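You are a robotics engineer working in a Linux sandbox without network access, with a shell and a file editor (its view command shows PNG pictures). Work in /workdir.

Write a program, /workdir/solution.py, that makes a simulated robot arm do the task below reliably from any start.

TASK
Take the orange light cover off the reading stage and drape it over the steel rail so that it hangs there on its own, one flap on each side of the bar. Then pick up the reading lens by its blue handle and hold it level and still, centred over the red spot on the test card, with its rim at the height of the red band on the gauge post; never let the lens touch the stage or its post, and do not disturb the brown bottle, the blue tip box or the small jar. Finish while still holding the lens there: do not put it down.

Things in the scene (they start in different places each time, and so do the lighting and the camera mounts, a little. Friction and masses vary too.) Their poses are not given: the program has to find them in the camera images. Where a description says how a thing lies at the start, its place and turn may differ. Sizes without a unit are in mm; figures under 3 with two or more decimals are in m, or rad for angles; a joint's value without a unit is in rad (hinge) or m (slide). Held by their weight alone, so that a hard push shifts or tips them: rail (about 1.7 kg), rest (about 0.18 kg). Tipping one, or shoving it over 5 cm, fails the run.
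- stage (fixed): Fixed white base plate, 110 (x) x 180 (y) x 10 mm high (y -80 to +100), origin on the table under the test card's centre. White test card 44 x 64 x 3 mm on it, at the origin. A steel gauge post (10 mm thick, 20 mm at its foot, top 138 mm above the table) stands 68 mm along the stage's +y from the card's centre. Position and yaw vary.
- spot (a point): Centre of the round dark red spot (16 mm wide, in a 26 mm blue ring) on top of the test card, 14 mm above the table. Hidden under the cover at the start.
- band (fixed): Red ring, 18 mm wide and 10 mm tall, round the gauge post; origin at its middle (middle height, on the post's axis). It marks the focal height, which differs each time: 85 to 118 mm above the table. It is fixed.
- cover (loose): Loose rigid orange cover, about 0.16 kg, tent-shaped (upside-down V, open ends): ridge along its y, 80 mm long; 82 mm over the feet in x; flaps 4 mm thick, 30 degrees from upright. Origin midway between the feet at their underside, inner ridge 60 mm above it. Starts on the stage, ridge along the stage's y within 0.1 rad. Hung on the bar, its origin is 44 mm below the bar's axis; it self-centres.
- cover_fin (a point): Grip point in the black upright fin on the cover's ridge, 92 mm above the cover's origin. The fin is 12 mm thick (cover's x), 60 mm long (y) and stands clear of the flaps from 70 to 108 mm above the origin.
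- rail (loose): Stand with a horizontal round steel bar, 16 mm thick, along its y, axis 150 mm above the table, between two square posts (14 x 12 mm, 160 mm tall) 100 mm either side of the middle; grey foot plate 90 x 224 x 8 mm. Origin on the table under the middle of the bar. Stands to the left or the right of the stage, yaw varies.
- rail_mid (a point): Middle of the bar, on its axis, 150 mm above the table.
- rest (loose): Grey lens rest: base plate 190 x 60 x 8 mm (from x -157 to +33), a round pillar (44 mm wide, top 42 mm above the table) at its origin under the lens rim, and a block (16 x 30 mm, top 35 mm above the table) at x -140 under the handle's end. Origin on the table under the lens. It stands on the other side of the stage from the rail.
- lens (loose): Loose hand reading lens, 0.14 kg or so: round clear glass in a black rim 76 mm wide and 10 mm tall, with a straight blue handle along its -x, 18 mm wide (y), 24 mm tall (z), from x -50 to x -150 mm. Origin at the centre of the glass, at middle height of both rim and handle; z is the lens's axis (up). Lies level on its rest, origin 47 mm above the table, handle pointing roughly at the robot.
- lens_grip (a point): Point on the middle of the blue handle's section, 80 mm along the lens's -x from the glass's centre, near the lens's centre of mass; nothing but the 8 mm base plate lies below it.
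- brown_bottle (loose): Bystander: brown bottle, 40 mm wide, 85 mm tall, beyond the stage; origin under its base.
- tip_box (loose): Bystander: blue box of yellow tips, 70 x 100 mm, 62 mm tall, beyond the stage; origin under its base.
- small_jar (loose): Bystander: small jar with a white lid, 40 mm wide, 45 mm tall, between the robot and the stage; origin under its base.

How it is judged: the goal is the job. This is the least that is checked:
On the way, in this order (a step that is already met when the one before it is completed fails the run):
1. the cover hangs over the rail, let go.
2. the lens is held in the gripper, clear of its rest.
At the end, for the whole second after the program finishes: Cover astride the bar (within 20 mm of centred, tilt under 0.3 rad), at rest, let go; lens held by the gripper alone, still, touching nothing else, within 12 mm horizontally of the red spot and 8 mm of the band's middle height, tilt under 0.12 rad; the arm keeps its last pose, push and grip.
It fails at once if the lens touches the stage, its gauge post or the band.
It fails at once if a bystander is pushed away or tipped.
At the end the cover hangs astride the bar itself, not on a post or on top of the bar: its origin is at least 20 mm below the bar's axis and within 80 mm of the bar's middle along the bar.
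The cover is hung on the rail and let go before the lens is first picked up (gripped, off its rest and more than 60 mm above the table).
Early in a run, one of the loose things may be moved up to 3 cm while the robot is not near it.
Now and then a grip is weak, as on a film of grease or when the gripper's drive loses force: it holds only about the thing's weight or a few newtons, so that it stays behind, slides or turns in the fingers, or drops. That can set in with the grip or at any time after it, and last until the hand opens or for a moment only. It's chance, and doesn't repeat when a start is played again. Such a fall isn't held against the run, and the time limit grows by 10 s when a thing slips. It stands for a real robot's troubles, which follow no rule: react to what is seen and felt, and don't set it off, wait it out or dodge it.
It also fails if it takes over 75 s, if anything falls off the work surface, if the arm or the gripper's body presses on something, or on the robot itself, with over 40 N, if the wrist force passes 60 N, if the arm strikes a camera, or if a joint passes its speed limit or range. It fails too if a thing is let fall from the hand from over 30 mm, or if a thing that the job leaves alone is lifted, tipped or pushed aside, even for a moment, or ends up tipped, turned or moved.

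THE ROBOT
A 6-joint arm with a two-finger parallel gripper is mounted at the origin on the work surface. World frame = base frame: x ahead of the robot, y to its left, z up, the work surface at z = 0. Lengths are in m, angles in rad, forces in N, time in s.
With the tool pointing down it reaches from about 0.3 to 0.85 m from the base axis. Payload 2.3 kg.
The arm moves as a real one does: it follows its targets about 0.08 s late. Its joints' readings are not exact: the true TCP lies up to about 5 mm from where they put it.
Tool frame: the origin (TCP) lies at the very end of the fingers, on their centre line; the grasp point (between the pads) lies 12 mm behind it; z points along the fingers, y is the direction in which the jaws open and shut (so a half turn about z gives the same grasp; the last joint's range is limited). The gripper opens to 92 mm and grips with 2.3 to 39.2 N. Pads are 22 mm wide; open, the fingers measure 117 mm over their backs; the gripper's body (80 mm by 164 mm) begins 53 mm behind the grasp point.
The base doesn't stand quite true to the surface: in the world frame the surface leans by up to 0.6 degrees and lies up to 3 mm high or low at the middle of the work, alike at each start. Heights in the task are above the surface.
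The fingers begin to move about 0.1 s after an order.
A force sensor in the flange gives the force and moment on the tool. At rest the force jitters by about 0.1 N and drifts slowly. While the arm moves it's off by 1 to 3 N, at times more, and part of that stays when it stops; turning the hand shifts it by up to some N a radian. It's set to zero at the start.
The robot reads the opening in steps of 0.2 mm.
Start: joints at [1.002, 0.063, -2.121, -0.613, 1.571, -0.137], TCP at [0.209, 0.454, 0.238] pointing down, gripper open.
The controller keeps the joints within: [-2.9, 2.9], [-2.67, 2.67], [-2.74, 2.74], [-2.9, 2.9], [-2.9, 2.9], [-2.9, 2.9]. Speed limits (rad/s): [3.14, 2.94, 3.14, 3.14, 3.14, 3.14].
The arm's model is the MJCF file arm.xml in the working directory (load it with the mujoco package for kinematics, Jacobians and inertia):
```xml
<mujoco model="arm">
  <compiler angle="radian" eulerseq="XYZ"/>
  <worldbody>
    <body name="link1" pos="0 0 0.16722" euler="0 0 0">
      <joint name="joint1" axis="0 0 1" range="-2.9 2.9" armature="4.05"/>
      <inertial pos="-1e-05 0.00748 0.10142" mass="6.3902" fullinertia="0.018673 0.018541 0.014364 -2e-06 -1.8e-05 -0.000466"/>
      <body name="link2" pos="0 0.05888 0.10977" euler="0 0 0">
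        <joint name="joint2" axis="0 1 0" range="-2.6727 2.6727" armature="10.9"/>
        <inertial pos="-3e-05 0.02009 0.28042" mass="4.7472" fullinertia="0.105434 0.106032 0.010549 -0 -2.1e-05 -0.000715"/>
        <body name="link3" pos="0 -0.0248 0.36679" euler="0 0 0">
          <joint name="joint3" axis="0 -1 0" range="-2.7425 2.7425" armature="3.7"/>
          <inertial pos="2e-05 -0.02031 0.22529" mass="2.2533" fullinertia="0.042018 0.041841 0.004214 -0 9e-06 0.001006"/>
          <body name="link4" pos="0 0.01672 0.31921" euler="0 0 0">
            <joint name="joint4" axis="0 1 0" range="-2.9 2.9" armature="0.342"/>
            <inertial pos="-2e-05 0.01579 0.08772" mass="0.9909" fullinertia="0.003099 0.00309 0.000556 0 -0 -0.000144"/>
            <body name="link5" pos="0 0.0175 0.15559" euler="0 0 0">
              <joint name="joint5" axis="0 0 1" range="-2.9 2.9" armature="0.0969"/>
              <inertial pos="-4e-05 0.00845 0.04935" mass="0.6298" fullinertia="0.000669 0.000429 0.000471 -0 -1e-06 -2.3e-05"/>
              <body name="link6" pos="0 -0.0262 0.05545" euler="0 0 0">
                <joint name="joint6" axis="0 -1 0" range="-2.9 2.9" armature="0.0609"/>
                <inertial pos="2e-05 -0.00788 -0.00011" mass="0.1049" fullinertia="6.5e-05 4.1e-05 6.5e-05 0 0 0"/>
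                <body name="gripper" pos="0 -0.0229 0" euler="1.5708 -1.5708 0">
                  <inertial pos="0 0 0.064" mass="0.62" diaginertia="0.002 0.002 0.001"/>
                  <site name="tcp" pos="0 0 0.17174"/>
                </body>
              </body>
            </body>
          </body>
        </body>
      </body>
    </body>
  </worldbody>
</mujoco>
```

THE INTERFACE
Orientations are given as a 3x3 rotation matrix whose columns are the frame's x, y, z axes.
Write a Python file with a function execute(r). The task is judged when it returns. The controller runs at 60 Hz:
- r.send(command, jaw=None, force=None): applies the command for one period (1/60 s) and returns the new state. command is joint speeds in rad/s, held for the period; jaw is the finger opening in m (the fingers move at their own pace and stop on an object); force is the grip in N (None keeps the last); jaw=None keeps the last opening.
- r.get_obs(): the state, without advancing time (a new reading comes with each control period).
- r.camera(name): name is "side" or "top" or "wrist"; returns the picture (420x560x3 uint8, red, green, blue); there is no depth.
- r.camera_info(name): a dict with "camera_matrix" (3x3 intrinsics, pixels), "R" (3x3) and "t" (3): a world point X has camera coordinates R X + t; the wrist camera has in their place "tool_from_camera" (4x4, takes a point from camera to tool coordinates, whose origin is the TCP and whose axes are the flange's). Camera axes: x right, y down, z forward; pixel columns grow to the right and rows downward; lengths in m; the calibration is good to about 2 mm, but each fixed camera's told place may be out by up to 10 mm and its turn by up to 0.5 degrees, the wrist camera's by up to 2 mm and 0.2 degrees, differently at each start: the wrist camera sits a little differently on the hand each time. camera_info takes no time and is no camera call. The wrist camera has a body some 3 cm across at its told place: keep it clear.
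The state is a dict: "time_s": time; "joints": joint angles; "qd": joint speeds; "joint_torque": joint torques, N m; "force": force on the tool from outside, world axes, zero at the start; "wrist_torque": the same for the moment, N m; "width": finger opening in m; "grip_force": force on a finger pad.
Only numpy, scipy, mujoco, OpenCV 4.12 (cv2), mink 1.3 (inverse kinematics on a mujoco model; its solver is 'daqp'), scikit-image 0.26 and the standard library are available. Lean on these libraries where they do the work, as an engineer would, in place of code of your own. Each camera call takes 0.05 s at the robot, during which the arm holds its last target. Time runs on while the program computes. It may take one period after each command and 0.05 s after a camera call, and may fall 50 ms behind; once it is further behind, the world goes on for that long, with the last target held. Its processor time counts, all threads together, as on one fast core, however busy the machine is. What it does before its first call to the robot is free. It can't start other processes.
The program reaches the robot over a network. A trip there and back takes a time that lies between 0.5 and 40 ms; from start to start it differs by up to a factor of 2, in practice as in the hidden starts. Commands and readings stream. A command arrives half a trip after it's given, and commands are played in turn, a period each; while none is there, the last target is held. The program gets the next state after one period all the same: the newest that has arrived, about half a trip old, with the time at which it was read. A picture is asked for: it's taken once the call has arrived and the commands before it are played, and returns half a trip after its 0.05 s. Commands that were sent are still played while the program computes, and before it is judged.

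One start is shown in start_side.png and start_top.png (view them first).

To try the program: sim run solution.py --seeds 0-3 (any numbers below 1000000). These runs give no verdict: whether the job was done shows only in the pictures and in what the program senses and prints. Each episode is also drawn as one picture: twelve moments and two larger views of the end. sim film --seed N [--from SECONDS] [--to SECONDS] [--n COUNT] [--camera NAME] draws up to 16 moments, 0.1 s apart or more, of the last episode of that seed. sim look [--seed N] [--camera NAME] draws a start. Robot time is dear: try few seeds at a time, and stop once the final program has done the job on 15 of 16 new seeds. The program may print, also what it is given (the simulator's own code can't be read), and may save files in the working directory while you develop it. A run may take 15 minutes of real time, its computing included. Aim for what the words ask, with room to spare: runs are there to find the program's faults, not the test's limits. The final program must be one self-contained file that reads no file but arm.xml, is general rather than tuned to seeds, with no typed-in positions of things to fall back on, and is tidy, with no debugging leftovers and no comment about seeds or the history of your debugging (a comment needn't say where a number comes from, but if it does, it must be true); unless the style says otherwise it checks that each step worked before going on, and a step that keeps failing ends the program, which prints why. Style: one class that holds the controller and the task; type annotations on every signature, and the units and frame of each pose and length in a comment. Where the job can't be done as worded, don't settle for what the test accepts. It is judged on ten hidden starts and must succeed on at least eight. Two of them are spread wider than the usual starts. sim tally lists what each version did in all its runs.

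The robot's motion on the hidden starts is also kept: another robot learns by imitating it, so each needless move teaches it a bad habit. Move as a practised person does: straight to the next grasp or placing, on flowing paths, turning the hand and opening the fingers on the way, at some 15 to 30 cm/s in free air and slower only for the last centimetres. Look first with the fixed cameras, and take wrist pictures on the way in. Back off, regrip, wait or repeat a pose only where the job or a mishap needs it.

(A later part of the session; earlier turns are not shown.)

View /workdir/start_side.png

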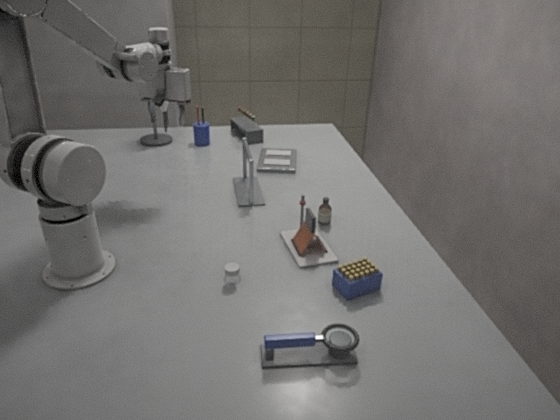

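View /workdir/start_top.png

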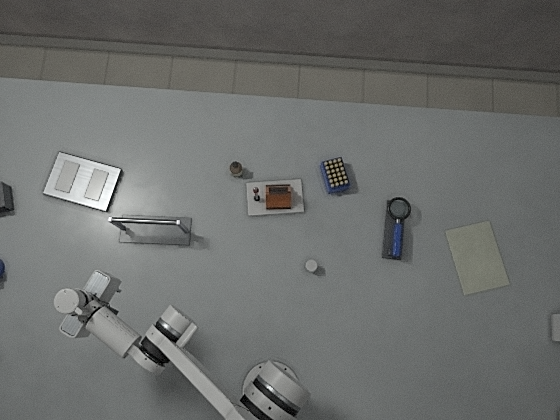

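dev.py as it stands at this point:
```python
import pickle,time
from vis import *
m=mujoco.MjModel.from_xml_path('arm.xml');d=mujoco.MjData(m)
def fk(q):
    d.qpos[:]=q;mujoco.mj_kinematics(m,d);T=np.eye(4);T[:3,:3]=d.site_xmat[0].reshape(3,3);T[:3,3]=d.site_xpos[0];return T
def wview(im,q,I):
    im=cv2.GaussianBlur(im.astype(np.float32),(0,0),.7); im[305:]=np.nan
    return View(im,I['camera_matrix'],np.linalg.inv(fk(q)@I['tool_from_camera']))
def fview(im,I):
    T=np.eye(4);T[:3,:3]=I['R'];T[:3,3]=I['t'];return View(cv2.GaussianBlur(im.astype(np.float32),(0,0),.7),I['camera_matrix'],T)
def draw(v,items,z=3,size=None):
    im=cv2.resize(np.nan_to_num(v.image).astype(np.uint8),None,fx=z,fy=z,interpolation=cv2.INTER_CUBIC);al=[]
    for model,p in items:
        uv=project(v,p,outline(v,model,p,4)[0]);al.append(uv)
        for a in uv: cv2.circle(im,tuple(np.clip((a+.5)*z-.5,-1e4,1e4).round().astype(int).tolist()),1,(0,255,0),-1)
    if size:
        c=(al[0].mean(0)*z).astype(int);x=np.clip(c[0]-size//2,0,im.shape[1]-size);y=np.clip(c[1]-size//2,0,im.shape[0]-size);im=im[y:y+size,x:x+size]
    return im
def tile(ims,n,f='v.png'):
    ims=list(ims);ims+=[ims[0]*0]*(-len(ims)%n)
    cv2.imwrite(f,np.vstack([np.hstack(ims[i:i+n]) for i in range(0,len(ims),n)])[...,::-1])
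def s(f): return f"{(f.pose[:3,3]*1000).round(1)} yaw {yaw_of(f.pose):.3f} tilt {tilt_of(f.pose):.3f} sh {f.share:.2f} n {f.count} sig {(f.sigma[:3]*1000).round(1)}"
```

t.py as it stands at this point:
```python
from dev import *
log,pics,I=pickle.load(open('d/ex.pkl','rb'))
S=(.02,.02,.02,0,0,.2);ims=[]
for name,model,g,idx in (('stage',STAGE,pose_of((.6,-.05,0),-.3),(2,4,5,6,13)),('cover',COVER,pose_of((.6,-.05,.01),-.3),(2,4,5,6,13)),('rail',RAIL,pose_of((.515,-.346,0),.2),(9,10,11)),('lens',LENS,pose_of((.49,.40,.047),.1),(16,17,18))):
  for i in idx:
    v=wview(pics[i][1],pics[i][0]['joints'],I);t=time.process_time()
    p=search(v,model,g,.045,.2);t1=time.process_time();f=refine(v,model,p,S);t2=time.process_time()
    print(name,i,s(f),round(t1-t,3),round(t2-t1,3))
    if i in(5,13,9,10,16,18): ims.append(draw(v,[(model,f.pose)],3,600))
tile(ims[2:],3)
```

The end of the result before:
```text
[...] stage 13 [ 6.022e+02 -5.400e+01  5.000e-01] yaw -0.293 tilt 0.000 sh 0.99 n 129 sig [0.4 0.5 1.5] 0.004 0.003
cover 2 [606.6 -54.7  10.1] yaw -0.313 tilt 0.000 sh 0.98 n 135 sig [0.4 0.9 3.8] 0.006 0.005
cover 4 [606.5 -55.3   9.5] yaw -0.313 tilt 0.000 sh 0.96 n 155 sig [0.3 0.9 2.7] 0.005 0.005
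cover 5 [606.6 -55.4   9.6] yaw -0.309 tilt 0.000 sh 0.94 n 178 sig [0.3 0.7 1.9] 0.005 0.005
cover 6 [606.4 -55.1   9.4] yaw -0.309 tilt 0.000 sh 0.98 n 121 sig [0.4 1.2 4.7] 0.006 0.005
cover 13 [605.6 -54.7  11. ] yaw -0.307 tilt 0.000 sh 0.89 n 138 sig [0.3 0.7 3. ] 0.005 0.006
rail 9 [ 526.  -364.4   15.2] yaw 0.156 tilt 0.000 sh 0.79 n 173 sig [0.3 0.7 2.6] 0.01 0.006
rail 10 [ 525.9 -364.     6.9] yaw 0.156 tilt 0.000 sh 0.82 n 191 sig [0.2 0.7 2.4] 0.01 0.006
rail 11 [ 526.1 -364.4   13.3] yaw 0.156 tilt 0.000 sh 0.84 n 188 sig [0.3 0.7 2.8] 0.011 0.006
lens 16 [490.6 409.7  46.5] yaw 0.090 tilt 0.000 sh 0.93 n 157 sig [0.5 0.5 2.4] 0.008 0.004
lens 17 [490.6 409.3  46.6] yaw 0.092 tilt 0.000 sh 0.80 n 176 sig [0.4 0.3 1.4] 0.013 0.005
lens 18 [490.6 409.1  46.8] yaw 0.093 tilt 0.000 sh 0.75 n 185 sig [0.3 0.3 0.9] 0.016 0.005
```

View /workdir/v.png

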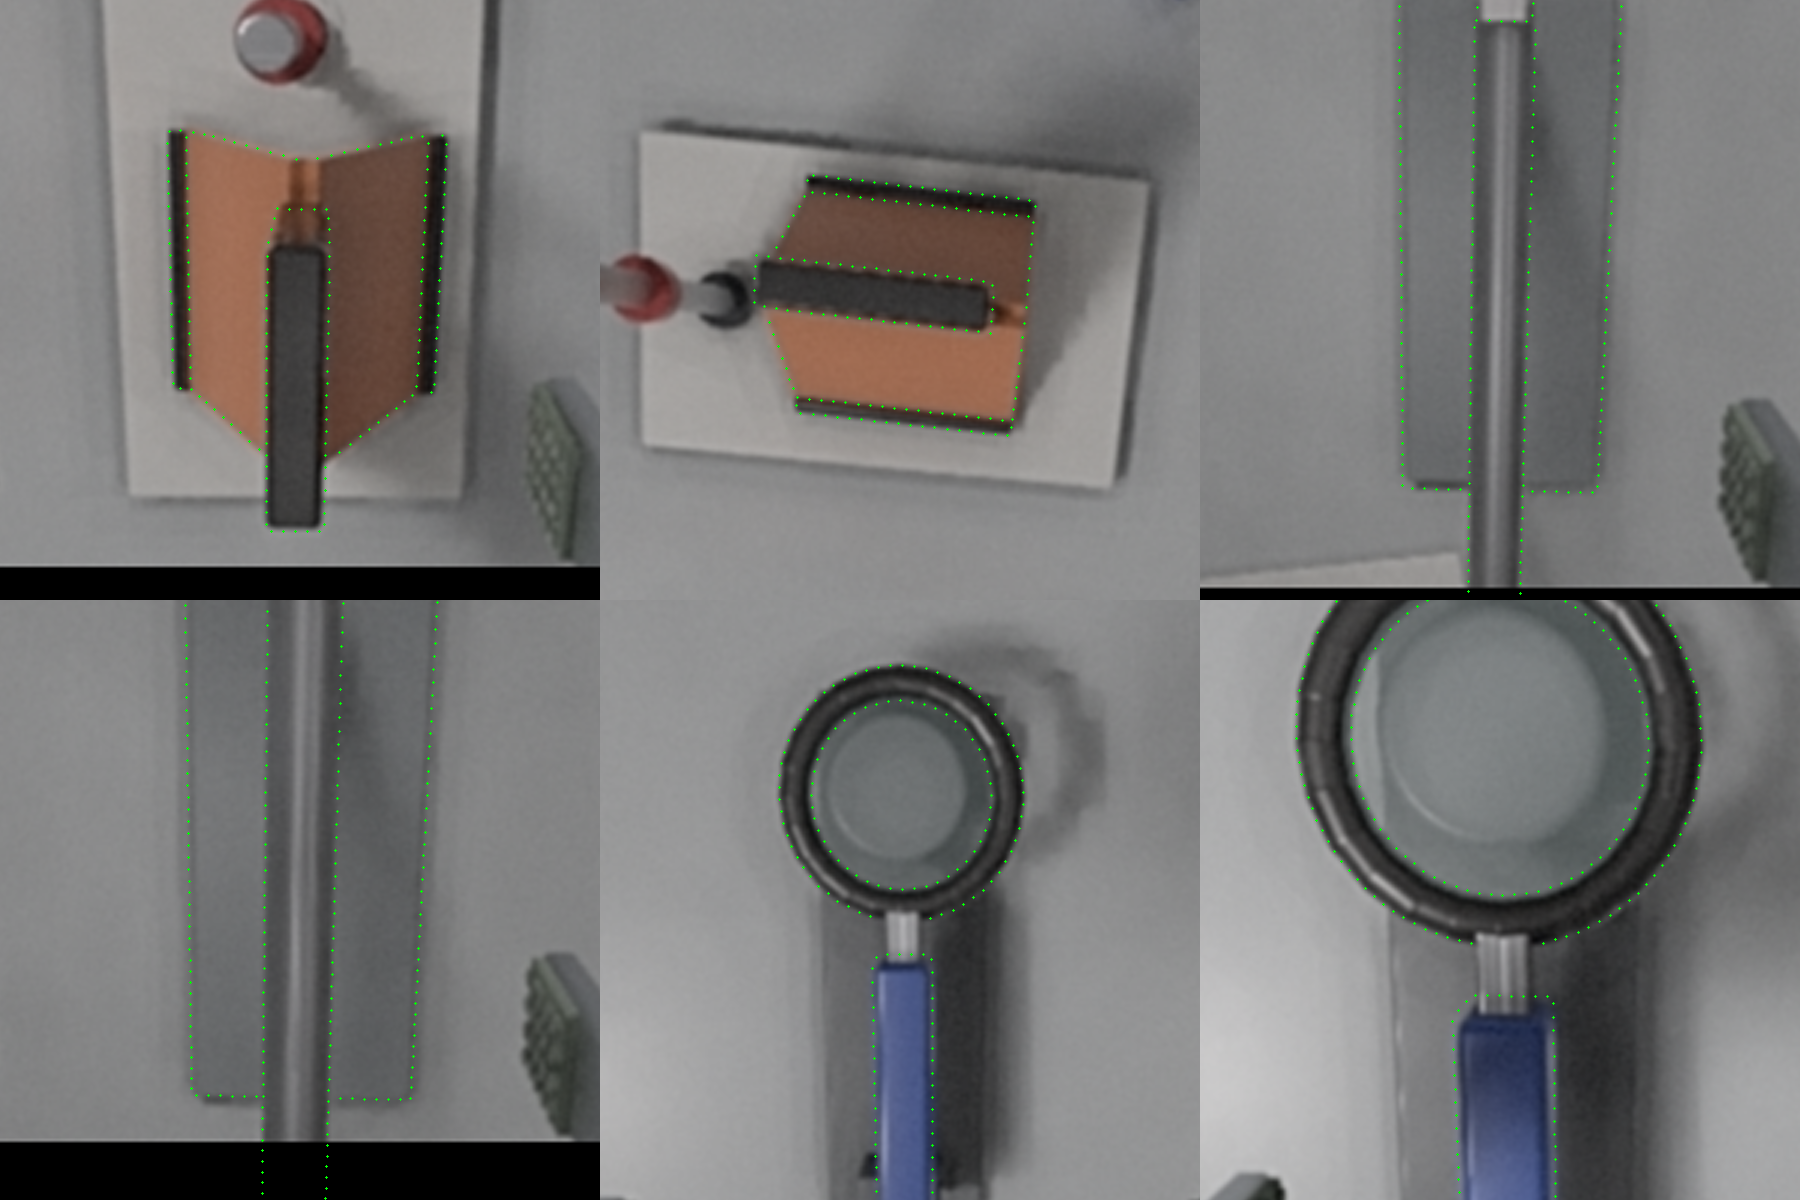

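```bash
cd /workdir; cat > t.py <<'E'
from dev import *
from scipy.interpolate import CubicHermiteSpline as H
log,pics,I=pickle.load(open('d/ex.pkl','rb'))
S=(.02,.02,.001,0,0,.2)
for model,g,idx in ((STAGE,pose_of((.603,-.054,0),-.294),(0,1,3,7,12,14)),(LENS,pose_of((.4906,.4093,.047),.09),(15,))):
 for i in idx:
  a,im,b,n=pics[i];h=H([a['time_s'],b['time_s']],[a['joints'],b['joints']],[a['qd'],b['qd']])
  for k in range(6):
    v=wview(im,h(b['time_s']-k/60),I);f=refine(v,model,search(v,model,g,.03,.1),S);print(i,k,((f.pose-g)[:3,3]*1000).round(1),round(yaw_of(f.pose)-yaw_of(g),3),round(f.share,2))
P=np.array([fk(l[0]['joints'])[:3,3] for l in log]);t=np.array([l[0]['time_s'] for l in log])
sp=np.linalg.norm(np.diff(P,axis=0),axis=1)/np.diff(t)
print(sp[92:120].round(2))
F=np.array([l[0]['force'] for l in log]);print(F[256:320:2,2].round(1),F[520:580:2,2].round(1),F[:188:4,2].round(1))
print(np.array([l[0]['wrist_torque'] for l in log])[::60].round(2))
for p in pics: print(((fk(p[0]['joints'])-fk(log[p[3]-1][1]))[:3,3]*1000).round(1),end='')
E
python t.py
```

```text
0 0 [ 11.1 -15.4   0.1] -0.004 0.79
0 1 [  7.8 -10.5   0.1] -0.003 0.77
0 2 [ 4.  -5.2  0.1] -0.002 0.77
0 3 [-0.3  0.2  0.1] -0.004 0.77
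0 4 [-4.8  5.9  0.1] -0.007 0.75
0 5 [-9.2 11.5  0.1] -0.009 0.77
1 0 [  7.7 -10.3   0. ] 0.003 0.95
1 1 [ 5.4 -7.2  0. ] 0.003 0.95
1 2 [ 2.9 -3.9  0. ] 0.002 0.95
1 3 [ 0.4 -0.2  0. ] 0.001 0.95
1 4 [-2.3  3.5  0.1] 0.001 0.95
1 5 [-4.9  7.4  0.1] -0.001 0.95
3 0 [ 0.3  3.1 -0.6] 0.003 0.77
3 1 [ 0.5  2.3 -0.7] 0.002 0.82
3 2 [ 0.6  1.5 -0.6] 0.001 1.0
3 3 [ 0.5  0.2 -0. ] 0.001 1.0
3 4 [ 0.3 -1.   0.5] 0.001 1.0
3 5 [ 0.3 -1.7  0.5] 0.001 0.83
7 0 [ -6.3 -14.2   0. ] 0.02 1.0
7 1 [ -4.4 -10.    0. ] 0.016 1.0
7 2 [-2.  -5.4  0. ] 0.01 1.0
7 3 [ 0.6 -0.6  0. ] 0.002 1.0
7 4 [3.2 4.2 0. ] -0.007 1.0
7 5 [5.9 9.  0. ] -0.015 1.0
12 0 [ 3.3  4.  -0.3] -0.059 1.0
12 1 [ 2.5  2.5 -0.2] -0.044 1.0
12 2 [ 1.3  1.1 -0. ] -0.023 1.0
12 3 [-0.2 -0.3  0.1] -0.0 1.0
12 4 [-1.9 -1.8  0.2] 0.024 1.0
12 5 [-3.6 -3.4  0.3] 0.049 1.0
14 0 [-4.2 18.9 -0.3] 0.012 0.89
14 1 [-3.5 13.4 -0.2] 0.007 0.88
14 2 [-2.7  7.4 -0.1] 0.003 0.88
14 3 [-1.8  1.2 -0. ] -0.001 0.87
14 4 [-1.  -5.2  0. ] -0.005 0.88
14 5 [ -0.2 -11.4   0.1] -0.009 0.88
15 0 [-3.5 13.3 -0.1] 0.013 0.9
15 1 [-2.4  9.6 -0.1] 0.01 0.9
15 2 [-1.2  5.4 -0.1] 0.007 0.89
15 3 [ 0.1  1.  -0.1] 0.005 0.88
15 4 [ 1.4 -3.7 -0.1] 0.001 0.9
15 5 [ 2.7 -8.4 -0.1] -0.002 0.89
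[0.44 0.44 0.44 0.43 0.43 0.43 0.43 0.43 0.39 0.24 0.17 0.11 0.1  0.12
 0.16 0.21 0.26 0.3  0.33 0.36 0.37 0.38 0.39 0.38 0.38 0.37 0.36 0.35]
[ 0.3 -0.   0.3 -0.4 -0.3 -0.2  0.5  0.9  0.7  1.2  0.6  0.2 -0.5 -0.3
 -0.8 -0.7 -0.  -0.3 -0.7 -0.8  0.3  0.1 -0.3  0.2  0.   0.2  0.3 -0.1
 -0.2  0.2 -0.4 -0.4] [-0.2 -0.3  0.1  0.2 -0.   0.4  0.6  0.9  1.4  1.2  1.1  0.2 -0.  -0.6
 -1.  -0.9 -1.3 -1.  -0.3 -1.  -0.2 -0.3  0.1 -0.3  0.4 -0.1  0.2  0.1
 -0.2 -0.1] [ 0.  -0.2  0.1 -0.3 -0.2 -0.   0.4 -0.3 -0.9 -0.   0.2 -0.3 -0.4 -0.7
 -1.1 -0.8  0.  -0.3 -0.6 -0.3 -0.3 -0.6 -0.3 -0.6  0.1  0.1 -0.5 -0.6
 -0.5  0.4  0.1 -0.5  0.4 -0.6 -0.8 -0.1  0.5  0.1 -0.6 -0.6  0.   0.
  0.4 -0.4 -0.1 -0.5 -0.5]
[[-0.   -0.    0.  ]
 [ 0.01  0.04 -0.01]
 [-0.01  0.02  0.  ]
 [ 0.02  0.04 -0.01]
 [-0.    0.02  0.01]
 [-0.    0.03  0.01]
 [-0.01  0.04  0.  ]
 [ 0.04  0.02 -0.01]
 [ 0.    0.13  0.01]
 [-0.01  0.1  -0.  ]
 [-0.01  0.12  0.01]
 [-0.04  0.08  0.02]
 [-0.19 -0.15 -0.05]
 [-0.19 -0.17 -0.06]
 [-0.16 -0.15 -0.05]
 [-0.11 -0.14 -0.05]
 [-0.13 -0.14 -0.05]
 [-0.12 -0.14 -0.04]]
[-26.9  35.2   0.6][-16.6  22.6   0.7][0.3 0.2 0.8][-1.2 -8.5 16.8][ 0.3 -0.   0.9][ 0.6 -0.1  1.3][ 0.5 -0.1  0.1][ 9.  33.1  0.1][ 7.  26.   0.6][0.4 0.2 0.7][ 0.6 -0.5  1.8][ 0.2 -0.2 -0.5][ -1.  -22.    1.8][ 0.2 -0.5  0.3][  8.6 -35.3   3. ][  6.2 -26.8   1.8][ 0.5 -0.1  0.7][0.8 0.6 1.9][0.7 0.5 1.6]
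```

```bash
cd /workdir; for s in $(seq 18 49); do p=$(sim look --seed $s --camera top | awk '{print $2}'); cp $p d/top_$s.png; done
cat > t.py <<'E'
from dev import *
D=pickle.load(open('d/cap0.pkl','rb'));ims=[]
def blobs(view,tint,height):
    ch=np.nan_to_num(cv2.transform(view.image,np.float32([tint])))
    n,lab,st,cen=cv2.connectedComponentsWithStats((ch>1).astype(np.uint8))
    out=[]
    for i in np.argsort(-st[:,4]):
        p=back_project(view,cen[i],height)
        if i and st[i,4]>40 and .25<np.hypot(*p[:2])<.9 and p[0]>.15:
            r,c=np.nonzero(lab==i);ax=np.linalg.eigh(np.cov(c,r))[1][:,1]
            dd=back_project(view,cen[i]+ax,height)-p;out.append((p,np.arctan2(dd[1],dd[0])))
    return out
for sd in range(2,50):
    v=fview(cv2.imread(f'd/top_{sd}.png')[...,::-1],D['top_info']);t=time.process_time()
    S=(.01,.01,0,0,0,.1)
    p=blobs(v,ORANGE,.04)[0][0];g=pose_of((*p[:2],.01));c=refine(v,COVER,search(v,COVER,g,.025,.9),S,3)
    g=c.pose.copy();g[2,3]=0;st=refine(v,STAGE,search(v,STAGE,g,.02,.15),S,3)
    L=[]
    for p,y in blobs(v,BLUE,.05):
        for yy in (y,y+np.pi):
            g=pose_of((*p[:2],.047),yy)@pose_of((.1,0,0));L.append(refine(v,LENS,search(v,LENS,g,.012,.1),S,3))
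    L.sort(key=lambda f:-f.count);l=L[0]
    t1=time.process_time()
    side=np.sign(st.pose[1,3]-l.pose[1,3])
    g=pose_of((.53,st.pose[1,3]+side*.36,0));ra=search(v,RAIL,g,.22,.8);ra=refine(v,RAIL,ra,S,3)
    print(sd,f'c {c.share:.2f} st {st.share:.2f} l {l.share:.2f} {l.count} {L[1].count} r {ra.share:.2f}',[(*f.pose[:2,3].round(2).tolist(),round(yaw_of(f.pose),2)) for f in (st,l,ra)],round(yaw_of(c.pose)-yaw_of(st.pose),2),round(t1-t,2),round(time.process_time()-t1,2))
    ims.append(cv2.resize(draw(v,[(COVER,c.pose),(STAGE,st.pose),(LENS,l.pose),(RAIL,ra.pose)],2)[230:620,160:960],None,fx=.5,fy=.5,interpolation=cv2.INTER_AREA))
tile(ims,5)
E
python t.py
```

View /workdir/v.png

```text
2 c 0.96 st 1.00 l 0.95 94 40 r 0.66 [(0.58, 0.04, -0.32), (0.48, 0.25, 0.05), (0.54, -0.33, -0.4)] -0.0 0.06 0.19
3 c 0.85 st 0.98 l 0.92 92 40 r 0.94 [(0.59, 0.03, 0.05), (0.47, 0.3, -0.07), (0.58, -0.24, -0.24)] -0.04 0.03 0.18
4 c 0.91 st 0.93 l 1.00 98 44 r 0.70 [(0.65, -0.06, -0.21), (0.51, 0.31, 0.37), (0.47, -0.33, -0.19)] 0.06 0.06 0.2
5 c 0.91 st 1.00 l 0.98 98 36 r 0.78 [(0.67, -0.03, -0.09), (0.41, -0.33, -0.35), (0.52, 0.22, -0.28)] -0.06 0.06 0.19
6 c 0.76 st 0.98 l 0.96 93 39 r 0.38 [(0.51, 0.03, -0.05), (0.61, -0.3, 0.11), (0.51, 0.34, -0.07)] 0.02 0.05 0.19
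7 c 0.94 st 0.98 l 0.92 92 39 r 0.57 [(0.58, 0.08, -0.23), (0.55, 0.37, -0.26), (0.53, -0.19, 0.15)] 0.1 0.05 0.19
8 c 0.82 st 0.99 l 0.93 92 39 r 0.75 [(0.6, 0.14, 0.19), (0.49, -0.28, 0.02), (0.52, 0.38, -0.07)] 0.05 0.07 0.19
9 c 0.91 st 1.00 l 0.95 95 39 r 0.59 [(0.66, 0.08, 0.1), (0.41, -0.21, 0.07), (0.48, 0.24, 0.18)] 0.04 0.05 0.18
10 c 0.91 st 1.00 l 0.90 89 35 r 0.93 [(0.66, -0.09, -0.24), (0.55, 0.23, -0.08), (0.49, -0.34, 0.21)] 0.1 0.06 0.18
11 c 0.89 st 0.99 l 0.95 94 38 r 0.45 [(0.66, -0.11, -0.32), (0.58, -0.4, 0.1), (0.62, 0.33, -0.27)] 0.04 0.05 0.17
12 c 0.84 st 1.00 l 0.96 93 42 r 0.94 [(0.48, 0.08, -0.19), (0.6, 0.36, 0.13), (0.54, -0.17, -0.26)] -0.07 0.06 0.18
13 c 0.87 st 1.00 l 0.89 88 35 r 0.80 [(0.52, 0.04, -0.12), (0.52, 0.28, 0.11), (0.62, -0.17, -0.33)] 0.0 0.07 0.18
14 c 0.97 st 1.00 l 0.90 87 42 r 0.96 [(0.5, -0.11, 0.21), (0.57, -0.35, -0.24), (0.6, 0.31, 0.14)] -0.05 0.07 0.2
Traceback (most recent call last):
  File "/workdir/t.py", line 16, in <module>
    p=blobs(v,ORANGE,.04)[0][0];g=pose_of((*p[:2],.01));c=refine(v,COVER,search(v,COVER,g,.025,.9),S,3)
      ~~~~~~~~~~~~~~~~~~~^^^
IndexError: list index out of range
```

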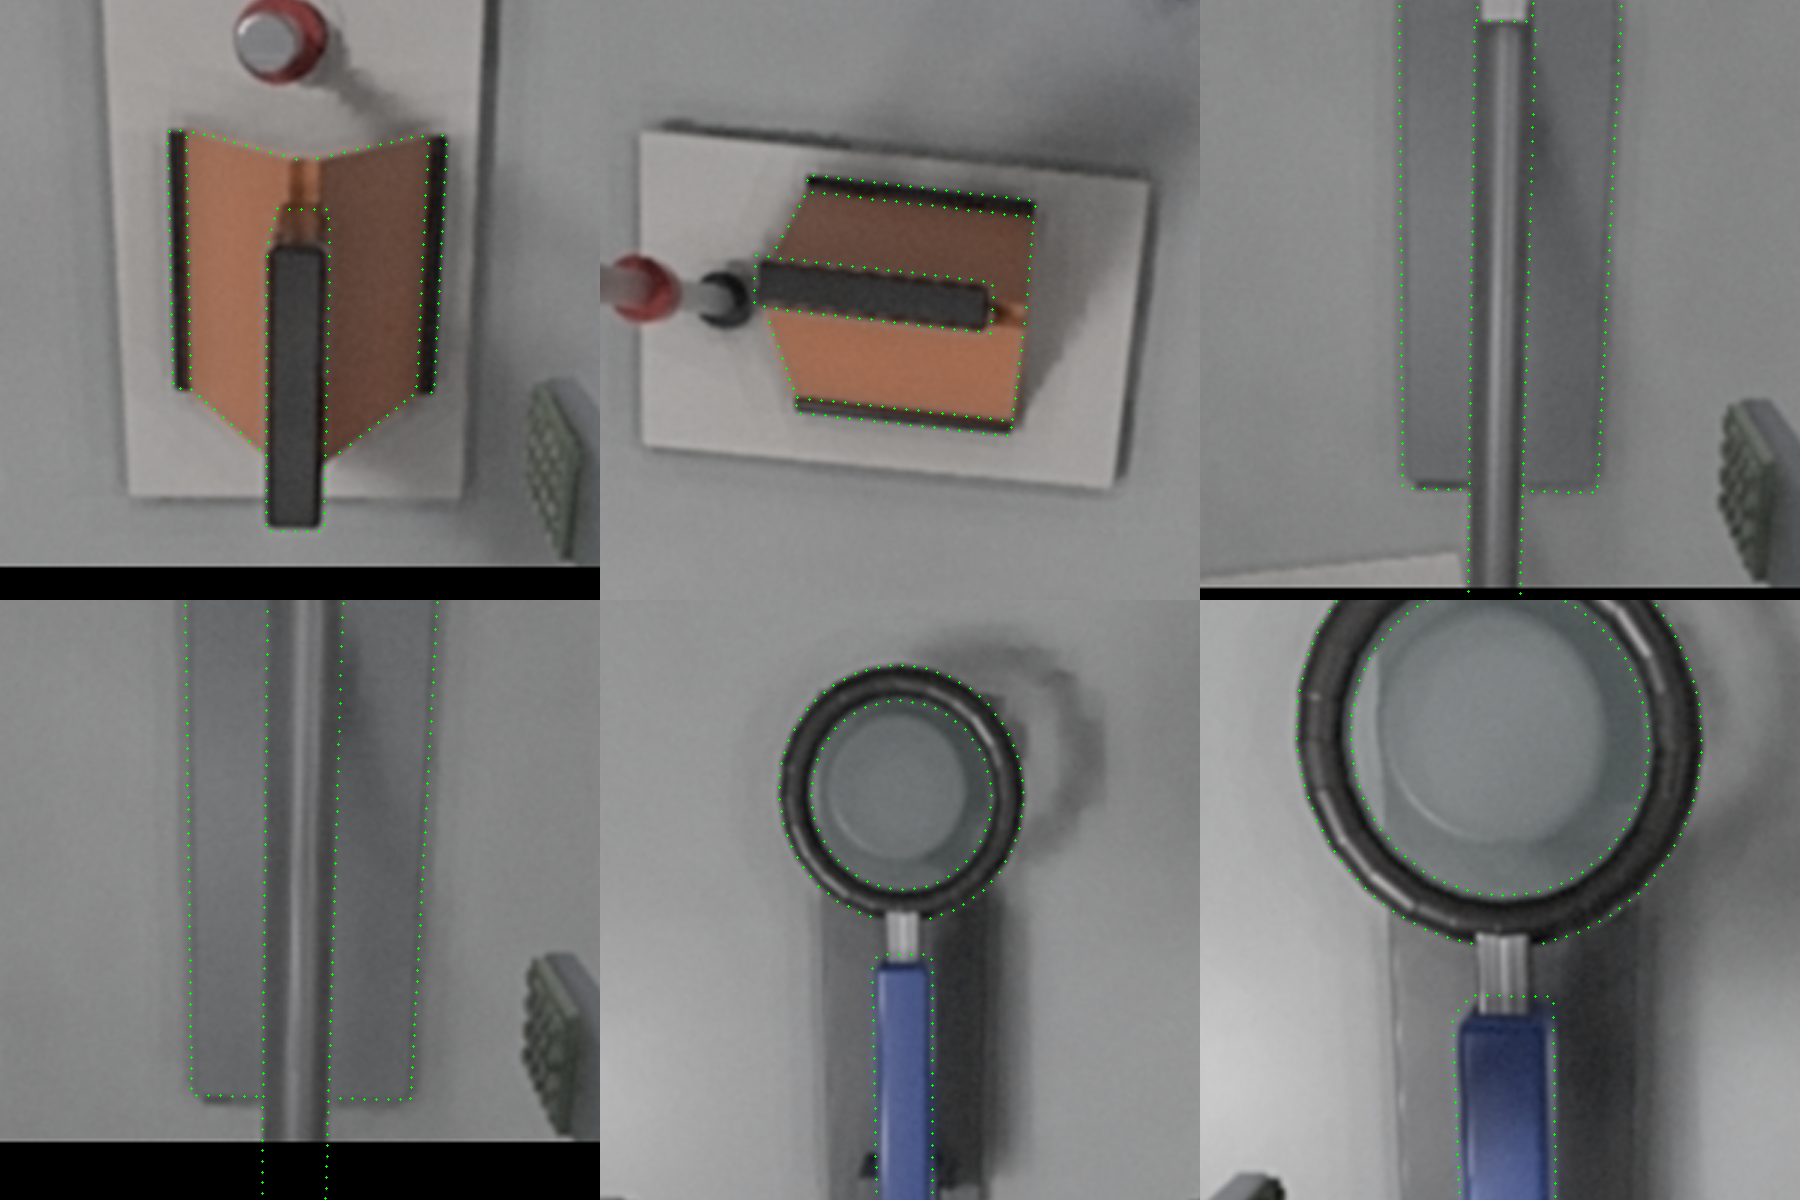

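```bash
cd /workdir; sed -i 's/(ch>1)/(ch>.6)/' t.py; python - <<'E'
s=open('t.py').read()
s=s.replace("p=blobs(v,ORANGE,.04)[0][0];g=pose_of((*p[:2],.01));c=refine(v,COVER,search(v,COVER,g,.025,.9),S,3)","C=sorted([refine(v,COVER,search(v,COVER,pose_of((*p[:2],.01)),.025,.9),S,3) for p,_ in blobs(v,ORANGE,.04)],key=lambda f:-f.count);c=C[0]")
s=s.replace("f'c {c.share:.2f}","[f.count for f in C],f'c {c.share:.2f}")
open('t.py','w').write(s)
E
python t.py | tail -36
```

View /workdir/v.png

```text
14 [89, 52] c 0.97 st 1.00 l 0.90 87 42 r 0.96 [(0.5, -0.11, 0.21), (0.57, -0.35, -0.24), (0.6, 0.31, 0.14)] -0.05 0.08 0.16
15 [79] c 0.88 st 0.98 l 0.91 92 40 r 0.89 [(0.55, 0.11, -0.26), (0.42, -0.25, 0.58), (0.43, 0.3, -0.11)] 0.11 0.06 0.16
16 [88, 51] c 0.96 st 1.00 l 0.99 98 39 r 0.67 [(0.48, -0.02, -0.13), (0.52, 0.28, 0.03), (0.45, -0.33, 0.18)] -0.03 0.06 0.17
17 [74, 48] c 0.80 st 0.99 l 0.94 94 39 r 0.94 [(0.5, 0.07, -0.02), (0.48, -0.38, -0.17), (0.5, 0.36, 0.14)] -0.07 0.08 0.18
18 [92, 31] c 0.98 st 0.98 l 0.94 91 38 r 0.68 [(0.45, -0.06, -0.22), (0.62, -0.25, 0.31), (0.55, 0.18, 0.09)] 0.05 0.08 0.18
19 [83, 41] c 0.91 st 0.99 l 0.92 91 39 r 0.80 [(0.54, 0.03, -0.23), (0.53, -0.26, 0.0), (0.51, 0.3, 0.06)] 0.09 0.08 0.17
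20 [72, 34] c 0.90 st 0.91 l 0.88 86 44 r 0.73 [(0.61, -0.09, 0.06), (0.55, -0.3, 0.12), (0.52, 0.24, 0.39)] -0.07 0.08 0.17
21 [66, 34] c 0.94 st 0.98 l 0.95 92 47 r 0.65 [(0.71, 0.07, -0.27), (0.66, -0.29, 0.31), (0.57, 0.26, -0.28)] -0.02 0.06 0.18
22 [71, 34] c 0.88 st 0.98 l 0.99 98 41 r 0.69 [(0.62, 0.03, 0.07), (0.5, -0.2, -0.49), (0.48, 0.41, 0.21)] 0.07 0.06 0.18
23 [89] c 0.98 st 0.99 l 0.98 96 41 r 0.76 [(0.49, 0.1, -0.32), (0.6, 0.36, -0.07), (0.62, -0.26, -0.29)] 0.05 0.05 0.18
24 [80, 39] c 0.85 st 0.99 l 0.85 84 41 r 0.75 [(0.47, 0.06, 0.09), (0.45, 0.4, 0.45), (0.55, -0.3, -0.21)] -0.08 0.08 0.18
25 [68, 57] c 0.83 st 0.95 l 0.93 91 42 r 0.67 [(0.57, -0.06, -0.05), (0.54, 0.37, 0.43), (0.52, -0.38, 0.22)] 0.02 0.08 0.19
26 [80, 40] c 0.87 st 1.00 l 0.93 92 39 r 0.71 [(0.46, -0.14, 0.08), (0.49, -0.37, -0.03), (0.54, 0.26, -0.28)] 0.06 0.06 0.17
27 [65, 62] c 0.93 st 0.99 l 0.94 94 44 r 0.60 [(0.67, -0.02, -0.1), (0.51, 0.29, -0.33), (0.59, -0.4, -0.21)] -0.02 0.07 0.17
28 [71, 28] c 0.89 st 1.00 l 0.93 95 53 r 0.77 [(0.62, 0.04, -0.28), (0.4, 0.36, 0.15), (0.56, -0.31, 0.32)] -0.1 0.07 0.16
29 [82, 36] c 1.00 st 1.00 l 0.92 91 44 r 0.84 [(0.55, 0.02, -0.11), (0.45, 0.19, 0.08), (0.52, -0.37, -0.06)] 0.1 0.07 0.15
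30 [69, 47] c 0.84 st 1.00 l 0.89 86 57 r 0.73 [(0.58, 0.01, 0.02), (0.64, -0.21, 0.62), (0.52, 0.39, -0.31)] 0.1 0.06 0.16
31 [69, 32] c 0.84 st 1.00 l 0.97 92 39 r 0.55 [(0.55, -0.07, -0.05), (0.63, 0.16, 0.05), (0.6, -0.32, -0.27)] 0.06 0.08 0.17
32 [85, 28] c 0.89 st 1.00 l 0.95 92 41 r 0.94 [(0.45, -0.11, -0.17), (0.65, -0.22, 0.45), (0.61, 0.3, 0.06)] -0.06 0.07 0.17
33 [86, 37] c 0.95 st 0.97 l 0.96 93 36 r 0.77 [(0.51, 0.11, -0.19), (0.63, 0.31, -0.18), (0.44, -0.24, -0.02)] -0.03 0.07 0.17
34 [74] c 0.80 st 1.00 l 0.88 85 36 r 0.99 [(0.46, 0.01, 0.02), (0.6, -0.32, 0.22), (0.53, 0.35, 0.2)] 0.09 0.05 0.16
35 [66, 34, 34] c 0.81 st 1.00 l 0.95 94 39 r 0.50 [(0.62, -0.08, 0.28), (0.5, -0.18, -0.46), (0.44, 0.35, 0.34)] -0.06 0.08 0.15
36 [75, 31] c 0.94 st 0.99 l 0.92 90 42 r 0.65 [(0.57, 0.12, 0.06), (0.59, 0.33, -0.12), (0.54, -0.25, 0.38)] 0.06 0.07 0.15
37 [60, 31] c 0.86 st 1.00 l 0.95 93 35 r 0.72 [(0.65, -0.05, 0.15), (0.56, 0.15, -0.13), (0.44, -0.26, -0.28)] -0.04 0.07 0.16
38 [73] c 0.90 st 0.99 l 0.84 83 41 r 0.71 [(0.55, 0.09, 0.1), (0.42, -0.37, -0.88), (0.49, 0.36, 0.03)] 0.05 0.05 0.17
39 [70, 35] c 0.85 st 1.00 l 0.92 91 35 r 0.70 [(0.56, -0.11, -0.13), (0.49, -0.27, 0.41), (0.51, 0.22, -0.2)] -0.09 0.06 0.15
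40 [73, 54] c 0.78 st 1.00 l 0.95 94 39 r 0.86 [(0.51, -0.04, -0.22), (0.54, -0.39, -0.36), (0.59, 0.28, -0.06)] -0.05 0.08 0.16
41 [44] c 0.55 st 0.97 l 0.91 89 39 r 0.81 [(0.63, 0.05, 0.25), (0.54, -0.2, 0.25), (0.58, 0.37, 0.13)] -0.02 0.06 0.16
42 [65] c 0.81 st 0.99 l 0.94 96 45 r 0.57 [(0.62, -0.04, 0.13), (0.41, 0.37, 0.46), (0.44, -0.18, 0.2)] 0.01 0.05 0.16
43 [72, 35] c 0.90 st 0.99 l 0.95 94 40 r 0.96 [(0.57, 0.0, 0.23), (0.54, 0.21, 0.54), (0.53, -0.31, -0.14)] 0.01 0.06 0.17
44 [79, 37] c 0.99 st 1.00 l 0.93 92 41 r 0.86 [(0.58, -0.1, 0.26), (0.57, 0.37, -0.09), (0.61, -0.38, -0.14)] -0.1 0.06 0.17
45 [67, 31] c 0.83 st 0.99 l 0.97 96 39 r 0.70 [(0.58, -0.0, 0.17), (0.55, -0.28, 0.18), (0.57, 0.29, 0.06)] -0.07 0.06 0.2
46 [85, 37] c 0.92 st 1.00 l 1.00 96 40 r 0.87 [(0.52, -0.02, 0.17), (0.64, 0.22, 0.28), (0.56, -0.26, 0.29)] -0.04 0.09 0.18
47 [86, 44, 43] c 0.92 st 1.00 l 0.94 94 44 r 0.64 [(0.52, -0.1, -0.19), (0.5, 0.33, 0.08), (0.44, -0.4, 0.28)] -0.06 0.09 0.18
48 [76, 38] c 0.94 st 1.00 l 0.99 98 38 r 0.77 [(0.56, -0.07, 0.07), (0.5, -0.3, -0.39), (0.54, 0.35, -0.02)] -0.05 0.06 0.18
49 [90, 40] c 0.97 st 0.98 l 0.91 90 41 r 0.68 [(0.48, -0.06, 0.04), (0.55, 0.38, 0.31), (0.45, -0.41, 0.31)] -0.07 0.07 0.19
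```

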